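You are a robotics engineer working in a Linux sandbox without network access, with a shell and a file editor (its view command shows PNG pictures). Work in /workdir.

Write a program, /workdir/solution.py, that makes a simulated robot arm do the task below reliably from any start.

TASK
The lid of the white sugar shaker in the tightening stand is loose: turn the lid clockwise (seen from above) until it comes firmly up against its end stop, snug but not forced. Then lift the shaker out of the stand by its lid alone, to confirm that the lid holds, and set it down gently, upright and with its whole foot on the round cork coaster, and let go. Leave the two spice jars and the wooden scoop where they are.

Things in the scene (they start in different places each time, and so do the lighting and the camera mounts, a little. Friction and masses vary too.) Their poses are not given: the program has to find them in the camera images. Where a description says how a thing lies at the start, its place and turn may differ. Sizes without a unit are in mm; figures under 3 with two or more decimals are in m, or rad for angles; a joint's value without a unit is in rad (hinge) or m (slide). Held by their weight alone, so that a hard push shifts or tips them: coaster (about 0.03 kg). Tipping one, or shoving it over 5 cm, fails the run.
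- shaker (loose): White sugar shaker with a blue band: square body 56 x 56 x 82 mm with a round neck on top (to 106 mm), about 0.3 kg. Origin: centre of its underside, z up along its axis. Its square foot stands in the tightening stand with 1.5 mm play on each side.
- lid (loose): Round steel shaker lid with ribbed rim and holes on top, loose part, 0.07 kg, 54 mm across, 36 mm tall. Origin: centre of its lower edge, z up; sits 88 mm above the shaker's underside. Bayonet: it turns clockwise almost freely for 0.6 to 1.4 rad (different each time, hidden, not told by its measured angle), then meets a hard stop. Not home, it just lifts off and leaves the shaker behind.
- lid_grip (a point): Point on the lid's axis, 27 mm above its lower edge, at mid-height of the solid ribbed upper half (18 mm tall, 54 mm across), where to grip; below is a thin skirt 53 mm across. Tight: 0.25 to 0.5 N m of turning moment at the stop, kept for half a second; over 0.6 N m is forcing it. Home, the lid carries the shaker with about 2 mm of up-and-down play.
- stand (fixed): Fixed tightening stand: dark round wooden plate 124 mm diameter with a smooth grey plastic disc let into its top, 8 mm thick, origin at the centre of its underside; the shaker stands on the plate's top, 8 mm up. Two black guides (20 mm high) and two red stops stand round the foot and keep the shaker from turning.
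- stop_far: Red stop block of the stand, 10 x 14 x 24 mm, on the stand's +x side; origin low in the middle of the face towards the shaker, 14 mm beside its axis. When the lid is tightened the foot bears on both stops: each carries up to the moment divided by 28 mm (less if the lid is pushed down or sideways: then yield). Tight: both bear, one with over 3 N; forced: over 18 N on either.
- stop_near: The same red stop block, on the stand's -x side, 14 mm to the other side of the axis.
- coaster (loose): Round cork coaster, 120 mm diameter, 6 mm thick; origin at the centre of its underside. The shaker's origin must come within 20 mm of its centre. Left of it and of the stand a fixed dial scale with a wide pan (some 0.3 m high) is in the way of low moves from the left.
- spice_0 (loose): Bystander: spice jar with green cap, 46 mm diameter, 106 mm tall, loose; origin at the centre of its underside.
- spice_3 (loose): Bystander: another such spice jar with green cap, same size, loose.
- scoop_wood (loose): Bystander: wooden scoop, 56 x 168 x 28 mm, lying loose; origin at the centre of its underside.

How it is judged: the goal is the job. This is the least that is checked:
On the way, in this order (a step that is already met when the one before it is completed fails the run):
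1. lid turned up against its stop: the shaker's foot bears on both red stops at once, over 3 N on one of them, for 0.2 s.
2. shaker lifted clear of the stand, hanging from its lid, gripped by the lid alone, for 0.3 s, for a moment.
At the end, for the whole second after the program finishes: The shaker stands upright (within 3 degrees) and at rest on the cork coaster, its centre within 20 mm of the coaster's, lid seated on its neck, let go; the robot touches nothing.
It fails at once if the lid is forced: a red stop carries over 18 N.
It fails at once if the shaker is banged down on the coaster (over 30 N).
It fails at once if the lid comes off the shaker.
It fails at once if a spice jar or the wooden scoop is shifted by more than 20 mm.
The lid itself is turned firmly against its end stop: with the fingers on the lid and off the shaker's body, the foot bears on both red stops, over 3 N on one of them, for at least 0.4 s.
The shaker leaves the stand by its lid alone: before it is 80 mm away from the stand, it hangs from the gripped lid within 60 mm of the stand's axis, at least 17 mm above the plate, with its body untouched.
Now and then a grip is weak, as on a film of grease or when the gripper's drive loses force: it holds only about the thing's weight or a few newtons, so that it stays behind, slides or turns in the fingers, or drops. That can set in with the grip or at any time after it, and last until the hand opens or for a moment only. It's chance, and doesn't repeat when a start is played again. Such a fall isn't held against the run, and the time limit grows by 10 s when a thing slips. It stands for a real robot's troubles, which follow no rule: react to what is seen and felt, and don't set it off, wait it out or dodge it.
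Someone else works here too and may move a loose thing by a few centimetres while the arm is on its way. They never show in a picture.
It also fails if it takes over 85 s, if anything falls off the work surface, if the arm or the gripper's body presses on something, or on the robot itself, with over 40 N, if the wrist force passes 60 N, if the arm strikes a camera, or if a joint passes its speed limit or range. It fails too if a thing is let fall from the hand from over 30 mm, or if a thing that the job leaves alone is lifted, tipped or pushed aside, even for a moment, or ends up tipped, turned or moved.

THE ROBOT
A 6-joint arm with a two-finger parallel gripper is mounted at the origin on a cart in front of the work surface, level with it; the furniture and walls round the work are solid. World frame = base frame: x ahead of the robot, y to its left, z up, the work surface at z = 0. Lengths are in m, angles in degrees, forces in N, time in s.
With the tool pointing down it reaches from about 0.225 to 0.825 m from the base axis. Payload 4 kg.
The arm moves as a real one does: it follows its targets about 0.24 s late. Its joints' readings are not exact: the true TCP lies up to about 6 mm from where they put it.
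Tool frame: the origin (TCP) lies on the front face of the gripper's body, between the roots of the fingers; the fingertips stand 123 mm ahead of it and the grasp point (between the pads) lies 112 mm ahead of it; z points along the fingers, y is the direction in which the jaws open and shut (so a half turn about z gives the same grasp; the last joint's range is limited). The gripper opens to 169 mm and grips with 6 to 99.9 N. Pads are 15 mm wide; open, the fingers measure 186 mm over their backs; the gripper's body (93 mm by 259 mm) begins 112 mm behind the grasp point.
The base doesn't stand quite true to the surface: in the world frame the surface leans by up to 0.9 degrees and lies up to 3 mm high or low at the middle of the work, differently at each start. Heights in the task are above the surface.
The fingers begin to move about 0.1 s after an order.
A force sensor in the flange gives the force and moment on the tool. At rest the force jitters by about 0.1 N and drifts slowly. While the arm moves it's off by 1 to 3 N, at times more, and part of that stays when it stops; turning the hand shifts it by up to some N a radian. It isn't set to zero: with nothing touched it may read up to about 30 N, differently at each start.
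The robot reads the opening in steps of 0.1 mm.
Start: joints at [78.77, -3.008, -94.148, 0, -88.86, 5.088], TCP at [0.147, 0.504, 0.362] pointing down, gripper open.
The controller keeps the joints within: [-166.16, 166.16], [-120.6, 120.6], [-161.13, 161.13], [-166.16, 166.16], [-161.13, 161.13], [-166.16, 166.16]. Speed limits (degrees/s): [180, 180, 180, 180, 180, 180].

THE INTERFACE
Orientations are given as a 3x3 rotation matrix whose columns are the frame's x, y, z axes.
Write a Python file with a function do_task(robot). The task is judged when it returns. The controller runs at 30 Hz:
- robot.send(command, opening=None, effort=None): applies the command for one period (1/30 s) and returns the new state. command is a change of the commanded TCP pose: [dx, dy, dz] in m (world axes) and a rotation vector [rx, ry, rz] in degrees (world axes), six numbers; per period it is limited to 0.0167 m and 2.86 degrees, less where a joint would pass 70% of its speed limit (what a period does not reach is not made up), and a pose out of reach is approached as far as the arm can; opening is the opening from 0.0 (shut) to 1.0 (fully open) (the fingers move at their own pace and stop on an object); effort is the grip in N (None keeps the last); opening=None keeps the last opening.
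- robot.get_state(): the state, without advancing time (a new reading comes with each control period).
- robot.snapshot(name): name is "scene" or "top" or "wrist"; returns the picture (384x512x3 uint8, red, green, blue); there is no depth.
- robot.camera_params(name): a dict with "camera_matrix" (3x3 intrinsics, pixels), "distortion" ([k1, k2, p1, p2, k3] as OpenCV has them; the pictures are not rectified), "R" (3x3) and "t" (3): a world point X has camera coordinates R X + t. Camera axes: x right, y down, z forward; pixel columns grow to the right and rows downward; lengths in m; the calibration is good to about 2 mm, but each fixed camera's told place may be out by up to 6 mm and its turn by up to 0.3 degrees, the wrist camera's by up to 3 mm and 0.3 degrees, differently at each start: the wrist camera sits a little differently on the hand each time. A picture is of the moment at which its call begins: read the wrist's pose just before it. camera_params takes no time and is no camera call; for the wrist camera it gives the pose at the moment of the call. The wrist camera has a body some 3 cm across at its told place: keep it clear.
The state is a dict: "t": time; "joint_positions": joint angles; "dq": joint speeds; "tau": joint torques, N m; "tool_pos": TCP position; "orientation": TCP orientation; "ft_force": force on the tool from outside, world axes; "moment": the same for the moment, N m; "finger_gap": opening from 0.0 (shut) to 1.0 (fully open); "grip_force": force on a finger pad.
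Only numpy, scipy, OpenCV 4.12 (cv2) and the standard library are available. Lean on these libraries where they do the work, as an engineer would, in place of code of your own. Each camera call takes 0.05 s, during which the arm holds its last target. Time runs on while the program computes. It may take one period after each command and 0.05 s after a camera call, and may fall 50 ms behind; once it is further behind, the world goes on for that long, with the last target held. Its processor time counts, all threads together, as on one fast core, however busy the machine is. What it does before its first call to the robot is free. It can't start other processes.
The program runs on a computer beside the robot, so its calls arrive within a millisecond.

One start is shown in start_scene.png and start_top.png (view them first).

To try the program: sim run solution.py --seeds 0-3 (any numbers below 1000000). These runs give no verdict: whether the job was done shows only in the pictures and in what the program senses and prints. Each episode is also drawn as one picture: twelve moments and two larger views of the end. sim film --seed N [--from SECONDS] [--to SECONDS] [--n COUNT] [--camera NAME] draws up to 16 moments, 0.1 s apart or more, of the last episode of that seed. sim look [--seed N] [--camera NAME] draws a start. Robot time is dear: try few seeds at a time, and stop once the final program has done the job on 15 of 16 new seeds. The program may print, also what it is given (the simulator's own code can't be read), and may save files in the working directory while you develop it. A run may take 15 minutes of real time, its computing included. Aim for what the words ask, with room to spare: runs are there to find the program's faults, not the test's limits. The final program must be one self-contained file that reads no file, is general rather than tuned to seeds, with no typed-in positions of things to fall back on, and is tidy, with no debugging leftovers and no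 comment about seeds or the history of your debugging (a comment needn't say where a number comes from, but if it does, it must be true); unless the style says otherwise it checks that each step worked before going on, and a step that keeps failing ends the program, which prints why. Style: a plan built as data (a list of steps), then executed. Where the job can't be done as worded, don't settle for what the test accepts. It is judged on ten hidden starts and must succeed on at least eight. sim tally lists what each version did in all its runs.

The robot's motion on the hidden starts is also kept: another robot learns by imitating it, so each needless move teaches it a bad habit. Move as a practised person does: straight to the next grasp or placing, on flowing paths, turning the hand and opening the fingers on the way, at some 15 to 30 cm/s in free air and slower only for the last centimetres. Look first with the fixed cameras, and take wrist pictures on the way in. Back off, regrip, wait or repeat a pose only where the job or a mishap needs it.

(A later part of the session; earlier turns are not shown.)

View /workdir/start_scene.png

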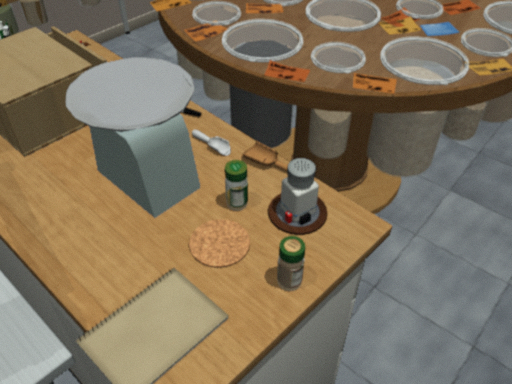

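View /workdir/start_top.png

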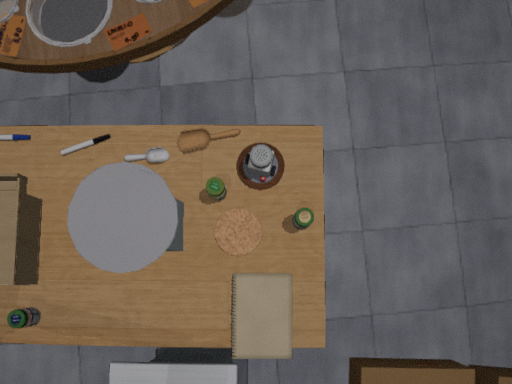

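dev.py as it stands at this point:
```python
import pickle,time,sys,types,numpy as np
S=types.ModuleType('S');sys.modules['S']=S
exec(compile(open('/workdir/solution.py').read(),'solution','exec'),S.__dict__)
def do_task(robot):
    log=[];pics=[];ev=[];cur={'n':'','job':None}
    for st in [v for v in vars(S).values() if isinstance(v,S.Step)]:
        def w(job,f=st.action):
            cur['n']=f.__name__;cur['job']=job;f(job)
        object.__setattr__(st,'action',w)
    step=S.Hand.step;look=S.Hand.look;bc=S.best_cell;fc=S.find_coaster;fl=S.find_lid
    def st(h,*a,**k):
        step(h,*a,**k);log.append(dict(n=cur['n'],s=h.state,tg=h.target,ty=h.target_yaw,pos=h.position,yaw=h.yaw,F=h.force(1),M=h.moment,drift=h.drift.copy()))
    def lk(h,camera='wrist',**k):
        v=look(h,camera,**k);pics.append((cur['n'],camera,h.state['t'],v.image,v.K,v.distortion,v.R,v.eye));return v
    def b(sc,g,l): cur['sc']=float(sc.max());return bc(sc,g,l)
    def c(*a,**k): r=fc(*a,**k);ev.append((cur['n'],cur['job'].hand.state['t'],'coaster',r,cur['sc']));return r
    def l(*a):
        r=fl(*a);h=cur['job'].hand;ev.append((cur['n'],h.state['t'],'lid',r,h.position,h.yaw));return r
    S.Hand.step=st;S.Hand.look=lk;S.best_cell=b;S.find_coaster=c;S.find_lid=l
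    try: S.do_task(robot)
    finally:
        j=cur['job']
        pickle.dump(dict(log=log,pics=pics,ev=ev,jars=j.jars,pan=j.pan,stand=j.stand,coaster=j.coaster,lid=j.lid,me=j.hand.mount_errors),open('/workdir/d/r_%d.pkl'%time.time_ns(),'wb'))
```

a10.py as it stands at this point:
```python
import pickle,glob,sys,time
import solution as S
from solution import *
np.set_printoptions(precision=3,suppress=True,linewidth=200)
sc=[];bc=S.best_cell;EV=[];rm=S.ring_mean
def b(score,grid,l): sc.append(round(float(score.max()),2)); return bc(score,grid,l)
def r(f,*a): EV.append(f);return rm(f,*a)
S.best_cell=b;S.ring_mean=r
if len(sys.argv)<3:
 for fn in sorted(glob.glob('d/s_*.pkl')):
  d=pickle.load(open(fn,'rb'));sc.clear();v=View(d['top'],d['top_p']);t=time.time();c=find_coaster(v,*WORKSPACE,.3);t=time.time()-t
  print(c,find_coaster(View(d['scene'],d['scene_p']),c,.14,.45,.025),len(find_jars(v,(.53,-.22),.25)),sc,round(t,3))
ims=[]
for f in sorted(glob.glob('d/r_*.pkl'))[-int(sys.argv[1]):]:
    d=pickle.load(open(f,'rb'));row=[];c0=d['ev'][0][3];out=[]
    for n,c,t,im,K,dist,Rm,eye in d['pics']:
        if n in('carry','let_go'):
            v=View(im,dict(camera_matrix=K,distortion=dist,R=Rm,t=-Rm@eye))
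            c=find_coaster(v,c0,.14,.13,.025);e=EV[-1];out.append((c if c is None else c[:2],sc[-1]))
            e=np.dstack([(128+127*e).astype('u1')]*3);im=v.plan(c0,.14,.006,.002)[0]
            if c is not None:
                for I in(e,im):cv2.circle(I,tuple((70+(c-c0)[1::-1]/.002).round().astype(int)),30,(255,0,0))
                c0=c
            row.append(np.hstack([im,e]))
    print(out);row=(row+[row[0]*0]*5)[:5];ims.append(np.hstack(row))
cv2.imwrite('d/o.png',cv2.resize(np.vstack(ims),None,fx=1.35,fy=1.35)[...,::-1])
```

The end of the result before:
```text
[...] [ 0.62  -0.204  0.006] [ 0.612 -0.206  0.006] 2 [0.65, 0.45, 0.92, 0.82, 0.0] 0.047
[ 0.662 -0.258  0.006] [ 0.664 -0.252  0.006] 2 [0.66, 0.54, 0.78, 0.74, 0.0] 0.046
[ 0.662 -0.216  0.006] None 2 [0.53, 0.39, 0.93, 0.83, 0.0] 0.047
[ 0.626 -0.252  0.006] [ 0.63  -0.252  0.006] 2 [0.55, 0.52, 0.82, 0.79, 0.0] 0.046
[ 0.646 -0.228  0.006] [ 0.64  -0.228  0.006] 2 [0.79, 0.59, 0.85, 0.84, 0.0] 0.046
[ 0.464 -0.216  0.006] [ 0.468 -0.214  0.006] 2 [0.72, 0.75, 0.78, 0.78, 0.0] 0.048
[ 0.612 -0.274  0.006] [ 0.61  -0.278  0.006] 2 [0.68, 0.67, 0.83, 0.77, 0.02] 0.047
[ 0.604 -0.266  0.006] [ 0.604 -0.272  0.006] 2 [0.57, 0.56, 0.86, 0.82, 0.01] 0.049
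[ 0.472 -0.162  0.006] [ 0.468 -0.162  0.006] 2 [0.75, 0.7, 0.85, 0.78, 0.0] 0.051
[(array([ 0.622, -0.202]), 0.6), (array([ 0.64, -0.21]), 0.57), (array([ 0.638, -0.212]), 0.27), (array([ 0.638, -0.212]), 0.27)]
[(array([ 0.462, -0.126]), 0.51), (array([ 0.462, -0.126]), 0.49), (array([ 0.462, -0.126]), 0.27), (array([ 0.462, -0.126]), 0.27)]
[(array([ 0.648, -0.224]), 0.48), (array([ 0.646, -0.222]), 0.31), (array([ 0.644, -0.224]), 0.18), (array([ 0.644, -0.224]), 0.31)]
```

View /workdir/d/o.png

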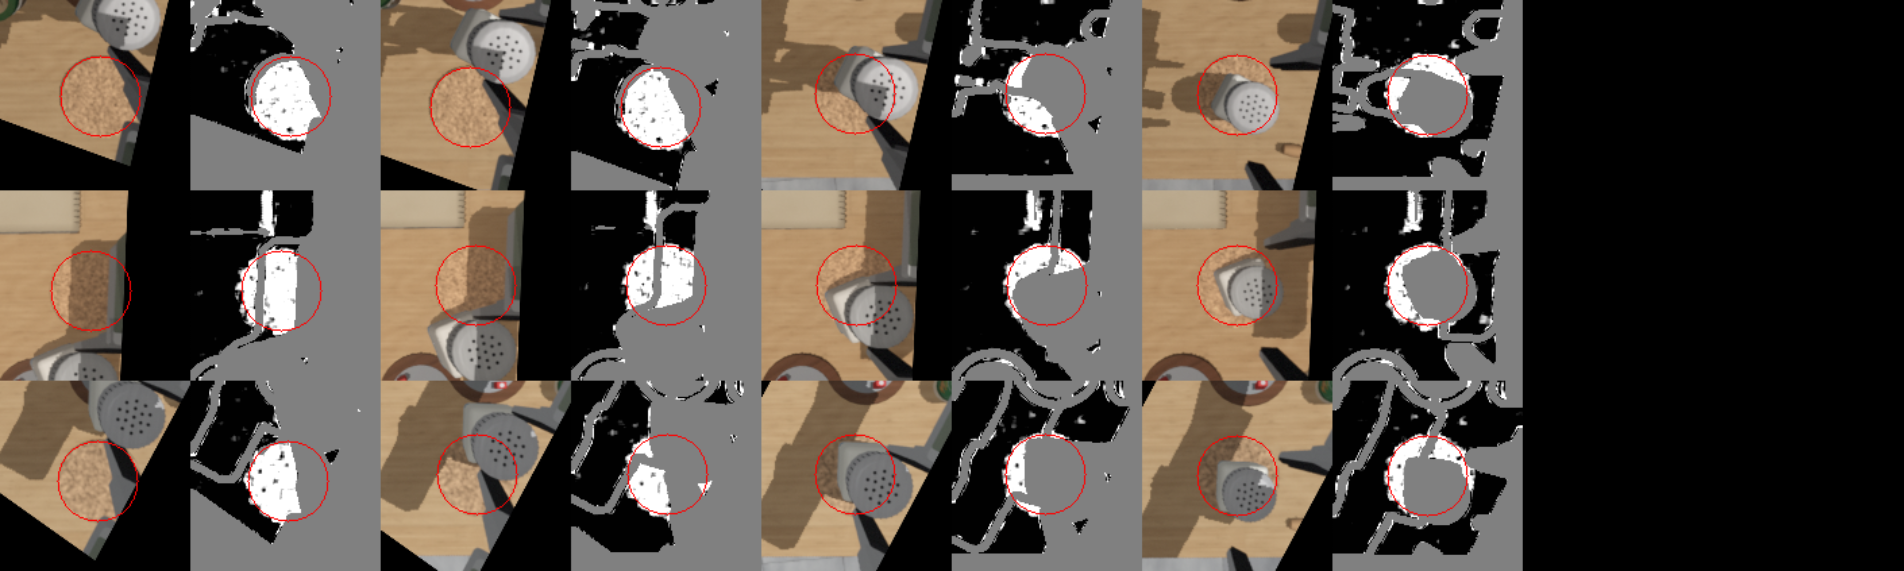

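```bash
cd /workdir; sim run dev.py --seeds 3-8 | grep -v drawn; python3 rep.py 6 s; python3 a10.py 6 x
```

View /workdir/d/o.png

```text
seed 3: ran (17.57 s, 0.05 s of it while the program computed)
  peaks (forces smoothed over 0.04 s; joint_speed as a share of its limit): {'wrist_N': 5.57, 'joint_speed': 0.3}; upsets: ['coaster was moved 25 mm at 3.5 s']
  printed:
    Done: the lid is tight and the shaker stands on the coaster.
seed 4: ran (18.13 s, 0.05 s of it while the program computed)
  peaks (forces smoothed over 0.04 s; joint_speed as a share of its limit): {'wrist_N': 4.71, 'joint_speed': 0.25}
  printed:
    Setback while trying to turn the lid to its stop: the fingers slip round the lid.
    Done: the lid is tight and the shaker stands on the coaster.
seed 5: ran (18.33 s, 0.05 s of it while the program computed)
  peaks (forces smoothed over 0.04 s; joint_speed as a share of its limit): {'wrist_N': 6.65, 'joint_speed': 0.25}
  printed:
    Done: the lid is tight and the shaker stands on the coaster.
seed 6: ran (26.73 s, 0.05 s of it while the program computed)
  peaks (forces smoothed over 0.04 s; joint_speed as a share of its limit): {'wrist_N': 6.62, 'joint_speed': 0.28}
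  printed:
    Setback while trying to tighten the lid: the moment does not build up.
    Setback while trying to tighten the lid: the moment does not build up.
    Done: the lid is tight and the shaker stands on the coaster.
seed 7: ran (14.8 s)
  peaks (forces smoothed over 0.04 s; joint_speed as a share of its limit): {'wrist_N': 5.2, 'joint_speed': 0.27}
  printed:
    Done: the lid is tight and the shaker stands on the coaster.
seed 8: ran (17.55 s)
  peaks (forces smoothed over 0.04 s; joint_speed as a share of its limit): {'wrist_N': 5.24, 'joint_speed': 0.28}; upsets: ['coaster was moved 16 mm at 13.2 s']
  printed:
    Done: the lid is tight and the shaker stands on the coaster.
6 run
== 0 stand [ 426.2 -211.7] final off 0.3 T 16.2
  reach         t0.2 +4.3 yaw 73.7..-57.9 Mmax 0.03 Mend 0.02 Fxy 6.2 Fz -1.4..2.4 [ 426.9 -210.4  131.6]
  grip          t4.5 +0.6 yaw -57.9..-57.9 Mmax 0.03 Mend 0.00 Fxy 3.7 Fz -0.2..1.0 [ 426.8 -210.2  121.7]
  turn_to_stop  t5.1 +5.4 yaw -57.9..-127.6 Mmax 0.20 Mend 0.20 Fxy 1.4 Fz -1.4..2.4 [ 426.6 -210.6  122.9]
  tighten       t10.5 +1.4 yaw -127.9..-127.9 Mmax 0.34 Mend 0.17 Fxy 0.8 Fz -1.2..-0.2 [ 426.5 -210.5  122.9]
  lift          t11.9 +0.9 yaw -127.8..-127.2 Mmax 0.15 Mend -0.03 Fxy 2.8 Fz -6.4..-1.0 [ 426.7 -210.6  159.5]
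  carry         t12.9 +1.4 yaw -127.2..-127.2 Mmax -0.01 Mend -0.02 Fxy 4.2 Fz -5.5..-3.0 [ 581.7 -216.4  138.1]
  set_down      t14.3 +0.8 yaw -127.2..-127.2 Mmax -0.01 Mend -0.01 Fxy 1.6 Fz -4.8..-0.4 [ 586.7 -217.1  123.8]
  let_go        t15.2 +1.1 yaw -127.2..-127.2 Mmax -0.01 Mend -0.02 Fxy 2.1 Fz -1.6..0.7 [ 586.2 -217.   185.2]
== 1 stand [ 595.6 -255.4] final off 2.0 T 17.0
  reach         t0.2 +4.6 yaw 73.7..-29.1 Mmax 0.48 Mend -0.14 Fxy 17.0 Fz -4.3..0.4 [ 596.1 -254.1  135.3]
  grip          t4.8 +0.6 yaw -29.1..-29.1 Mmax 0.00 Mend -0.01 Fxy 13.2 Fz -3.1..0.5 [ 595.8 -254.4  124.3]
  turn_to_stop  t5.4 +5.0 yaw -29.1..-95.5 Mmax 0.09 Mend 0.07 Fxy 1.5 Fz -1.6..2.3 [ 595.8 -254.5  125.4]
  tighten       t10.4 +2.0 yaw -95.7..-96.3 Mmax 0.36 Mend 0.17 Fxy 1.1 Fz -1.9..-0.5 [ 595.9 -254.5  125.4]
  lift          t12.4 +1.0 yaw -96.3..-95.7 Mmax 0.14 Mend -0.23 Fxy 1.3 Fz -7.6..-1.8 [ 596.2 -254.5  162.2]
  carry         t13.5 +1.4 yaw -95.7..-95.7 Mmax -0.22 Mend -0.23 Fxy 5.2 Fz -4.7..-2.3 [ 468.  -181.4  140. ]
  set_down      t14.9 +0.9 yaw -95.7..-95.6 Mmax -0.21 Mend -0.21 Fxy 1.1 Fz -3.6..0.3 [ 464.9 -179.3  123.4]
  let_go        t15.9 +1.1 yaw -95.6..-95.7 Mmax -0.20 Mend -0.24 Fxy 2.0 Fz -1.6..4.7 [ 464.5 -179.2  188.5]
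== 2 stand [ 620.1 -280.8] final off 0.2 T 16.8
  reach         t0.2 +4.7 yaw 73.8..-27.4 Mmax -0.04 Mend -0.05 Fxy 12.9 Fz -5.7..-1.1 [ 620.6 -279.1  139.1]
  grip          t5.0 +0.6 yaw -27.3..-27.4 Mmax -0.00 Mend -0.01 Fxy 10.3 Fz -4.0..0.8 [ 619.9 -280.2  129.4]
  turn_to_stop  t5.6 +3.8 yaw -27.4..-83.7 Mmax 0.02 Mend -0.00 Fxy 1.4 Fz -0.4..1.3 [ 619.6 -280.3  129.2]
  look_again    t9.4 +0.3 yaw -84.5..-85.6 Mmax 0.00 Mend 0.00 Fxy 0.7 Fz 0.1..0.7 [ 619.7 -280.3  129.2]
  realign       t9.8 +0.0 yaw -85.7..-85.7 Mmax 0.00 Mend 0.00 Fxy 0.7 Fz 0.1..0.5 [ 619.7 -280.3  129.2]
  grip          t9.9 +0.6 yaw -85.7..-85.7 Mmax 0.01 Mend 0.01 Fxy 1.0 Fz -0.3..0.5 [ 620.6 -280.7  129.7]
  turn_to_stop  t10.5 +0.3 yaw -85.7..-86.9 Mmax 0.18 Mend 0.18 Fxy 1.1 Fz -0.1..0.4 [ 620.5 -280.8  129.8]
  tighten       t10.9 +1.4 yaw -87.1..-87.1 Mmax 0.34 Mend 0.18 Fxy 1.5 Fz -0.7..0.7 [ 620.4 -280.8  129.8]
  lift          t12.3 +0.9 yaw -87.0..-86.4 Mmax 0.17 Mend -0.01 Fxy 1.6 Fz -5.5..-0.2 [ 620.  -281.   166.5]
  carry         t13.3 +1.5 yaw -86.4..-86.4 Mmax 0.00 Mend -0.02 Fxy 2.6 Fz -4.5..-2.0 [ 470.8 -225.8  143.4]
  set_down      t14.8 +0.8 yaw -86.4..-86.4 Mmax 0.00 Mend -0.00 Fxy 1.1 Fz -4.0..0.1 [ 469.4 -224.4  129.5]
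  let_go        t15.7 +1.1 yaw -86.4..-86.4 Mmax 0.00 Mend -0.01 Fxy 1.8 Fz -1.8..1.6 [ 469.2 -224.3  191.8]
== 3 stand [ 481.4 -240.9] final off 0.4 T 25.4
  reach         t0.2 +4.4 yaw 73.8..-49.0 Mmax 0.13 Mend -0.29 Fxy 15.6 Fz -0.1..4.1 [ 480.6 -240.   141.4]
  grip          t4.6 +0.6 yaw -49.0..-48.9 Mmax 0.01 Mend 0.00 Fxy 12.7 Fz -0.7..1.8 [ 480.2 -240.2  130.2]
  turn_to_stop  t5.2 +1.2 yaw -48.9..-80.9 Mmax 0.10 Mend 0.10 Fxy 1.1 Fz 0.5..3.5 [ 481.  -241.3  130.3]
  tighten       t6.5 +2.3 yaw -81.4..-86.3 Mmax 0.11 Mend 0.11 Fxy 1.2 Fz -1.2..2.7 [ 479.9 -240.4  132. ]
  look_again    t8.8 +0.3 yaw -86.4..-86.7 Mmax 0.12 Mend 0.11 Fxy 0.7 Fz -0.7..-0.0 [ 480.1 -240.5  132.2]
  realign       t9.2 +0.0 yaw -86.7..-86.7 Mmax 0.11 Mend 0.11 Fxy 0.5 Fz -0.3..-0.3 [ 480.1 -240.5  132.2]
  grip          t9.3 +0.6 yaw -86.7..-86.7 Mmax 0.13 Mend -0.00 Fxy 2.0 Fz -0.6..2.7 [ 481.1 -240.9  131.6]
  turn_to_stop  t9.9 +2.3 yaw -86.7..-105.1 Mmax 0.09 Mend 0.09 Fxy 2.4 Fz 3.6..7.0 [ 481.1 -241.   131.5]
  tighten       t12.2 +2.6 yaw -105.3..-109.6 Mmax 0.12 Mend 0.11 Fxy 0.8 Fz 5.1..7.3 [ 481.  -241.   131.6]
  look_again    t14.9 +0.3 yaw -109.7..-110.0 Mmax 0.11 Mend 0.09 Fxy 0.7 Fz -0.6..6.3 [ 479.1 -240.3  131.3]
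  realign       t15.2 +0.0 yaw -110.0..-110.0 Mmax 0.09 Mend 0.09 Fxy 0.3 Fz 0.3..0.4 [ 478.9 -240.4  131.7]
  grip          t15.3 +0.6 yaw -110.0..-110.1 Mmax 0.09 Mend -0.01 Fxy 0.7 Fz -0.4..0.6 [ 480.7 -241.1  132.4]
  turn_to_stop  t15.9 +1.8 yaw -110.1..-124.6 Mmax 0.10 Mend 0.10 Fxy 1.3 Fz -1.3..1.5 [ 481.  -241.1  132.4]
  tighten       t17.8 +2.6 yaw -124.8..-126.0 Mmax 0.34 Mend 0.19 Fxy 2.3 Fz -3.2..2.3 [ 480.7 -241.5  132.4]
  lift          t20.5 +0.9 yaw -125.9..-125.4 Mmax 0.17 Mend 0.07 Fxy 1.1 Fz -5.2..1.9 [ 479.9 -241.5  168.8]
  carry         t21.5 +1.6 yaw -125.4..-122.5 Mmax 0.08 Mend 0.05 Fxy 4.1 Fz -5.1..-2.8 [ 662.8 -251.1  148.1]
  set_down      t23.1 +1.1 yaw -122.5..-122.5 Mmax 0.06 Mend 0.05 Fxy 0.8 Fz -4.5..-0.3 [ 667.2 -252.6  130.2]
  let_go        t24.3 +1.1 yaw -122.5..-122.5 Mmax 0.05 Mend 0.02 Fxy 1.7 Fz -1.8..0.9 [ 667.  -252.6  195.2]
== 4 stand [ 493.9 -207.4] final off 0.9 T 13.4
  reach         t0.1 +4.3 yaw 73.6..-45.5 Mmax 0.06 Mend -0.15 Fxy 15.8 Fz -0.8..3.1 [ 493.9 -206.1  138.4]
  grip          t4.5 +0.6 yaw -45.5..-45.5 Mmax 0.00 Mend 0.00 Fxy 9.8 Fz 0.1..1.8 [ 493.6 -206.7  127.7]
  turn_to_stop  t5.1 +2.6 yaw -45.5..-90.8 Mmax 0.16 Mend 0.16 Fxy 1.5 Fz -1.4..2.9 [ 492.9 -206.3  128.3]
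  tighten       t7.7 +1.4 yaw -91.0..-91.0 Mmax 0.33 Mend 0.20 Fxy 2.9 Fz -3.2..-0.6 [ 494.3 -206.7  128.5]
  lift          t9.1 +1.0 yaw -90.9..-90.3 Mmax 0.16 Mend -0.00 Fxy 1.8 Fz -6.3..-1.2 [ 494.1 -206.8  164.5]
  carry         t10.2 +1.3 yaw -90.3..-90.3 Mmax -0.01 Mend -0.01 Fxy 3.4 Fz -5.7..-2.8 [ 643.3 -220.8  143.5]
  set_down      t11.5 +0.8 yaw -90.3..-90.2 Mmax 0.00 Mend 0.00 Fxy 1.4 Fz -4.9..-0.8 [ 648.  -222.3  128.5]
  let_go        t12.4 +1.1 yaw -90.2..-90.3 Mmax -0.00 Mend -0.01 Fxy 1.2 Fz -2.0..0.3 [ 647.5 -222.5  189.8]
== 5 stand [ 439.7 -157.7] final off 2.3 T 16.2
  reach         t0.1 +4.1 yaw 73.8..-58.9 Mmax 0.01 Mend -0.01 Fxy 8.5 Fz 6.2..10.2 [ 440.4 -155.8  136.9]
  grip          t4.3 +0.6 yaw -58.9..-58.9 Mmax 0.01 Mend 0.00 Fxy 4.5 Fz -0.1..8.6 [ 440.  -156.   126.3]
  turn_to_stop  t4.9 +5.0 yaw -58.9..-125.3 Mmax 0.16 Mend 0.16 Fxy 1.4 Fz -1.7..2.2 [ 440.  -156.2  127.4]
  tighten       t9.9 +1.4 yaw -125.5..-125.5 Mmax 0.35 Mend 0.19 Fxy 1.4 Fz -2.3..-0.6 [ 440.1 -156.1  127.5]
  lift          t11.3 +0.9 yaw -125.4..-124.8 Mmax 0.17 Mend -0.01 Fxy 1.4 Fz -6.5..-1.5 [ 440.2 -156.3  164.1]
  carry         t12.3 +1.7 yaw -124.8..-124.9 Mmax 0.00 Mend -0.01 Fxy 3.9 Fz -5.8..-2.5 [ 639.3 -230.   142.1]
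  set_down      t14.1 +1.0 yaw -124.9..-124.8 Mmax 0.02 Mend -0.01 Fxy 1.1 Fz -4.5..-0.6 [ 645.4 -228.8  125.5]
  let_go        t15.1 +1.1 yaw -124.8..-124.8 Mmax 0.00 Mend -0.02 Fxy 1.8 Fz -2.1..0.4 [ 645.2 -228.6  190.8]
[(array([ 0.586, -0.218]), 0.16), (array([ 0.586, -0.218]), 0.2), (None, 0.12), (array([ 0.586, -0.218]), 0.21), (array([ 0.586, -0.218]), 0.28)]
[(array([ 0.466, -0.18 ]), 0.41), (array([ 0.466, -0.18 ]), 0.41), (array([ 0.464, -0.178]), 0.3), (array([ 0.464, -0.178]), 0.23), (array([ 0.464, -0.178]), 0.29)]
[(array([ 0.468, -0.224]), 0.33), (array([ 0.468, -0.226]), 0.38), (array([ 0.468, -0.224]), 0.26), (array([ 0.47 , -0.224]), 0.2), (array([ 0.47 , -0.224]), 0.23)]
[(array([ 0.67, -0.25]), 0.3), (array([ 0.668, -0.252]), 0.3), (array([ 0.668, -0.252]), 0.22), (array([ 0.668, -0.252]), 0.33), (array([ 0.668, -0.252]), 0.35)]
[(array([ 0.65 , -0.222]), 0.72), (array([ 0.65 , -0.222]), 0.6), (array([ 0.648, -0.224]), 0.37), (array([ 0.648, -0.224]), 0.31), (array([ 0.648, -0.224]), 0.33)]
[(array([ 0.634, -0.246]), 0.55), (array([ 0.644, -0.232]), 0.31), (array([ 0.644, -0.232]), 0.22), (array([ 0.644, -0.232]), 0.26), (array([ 0.644, -0.232]), 0.31)]
```

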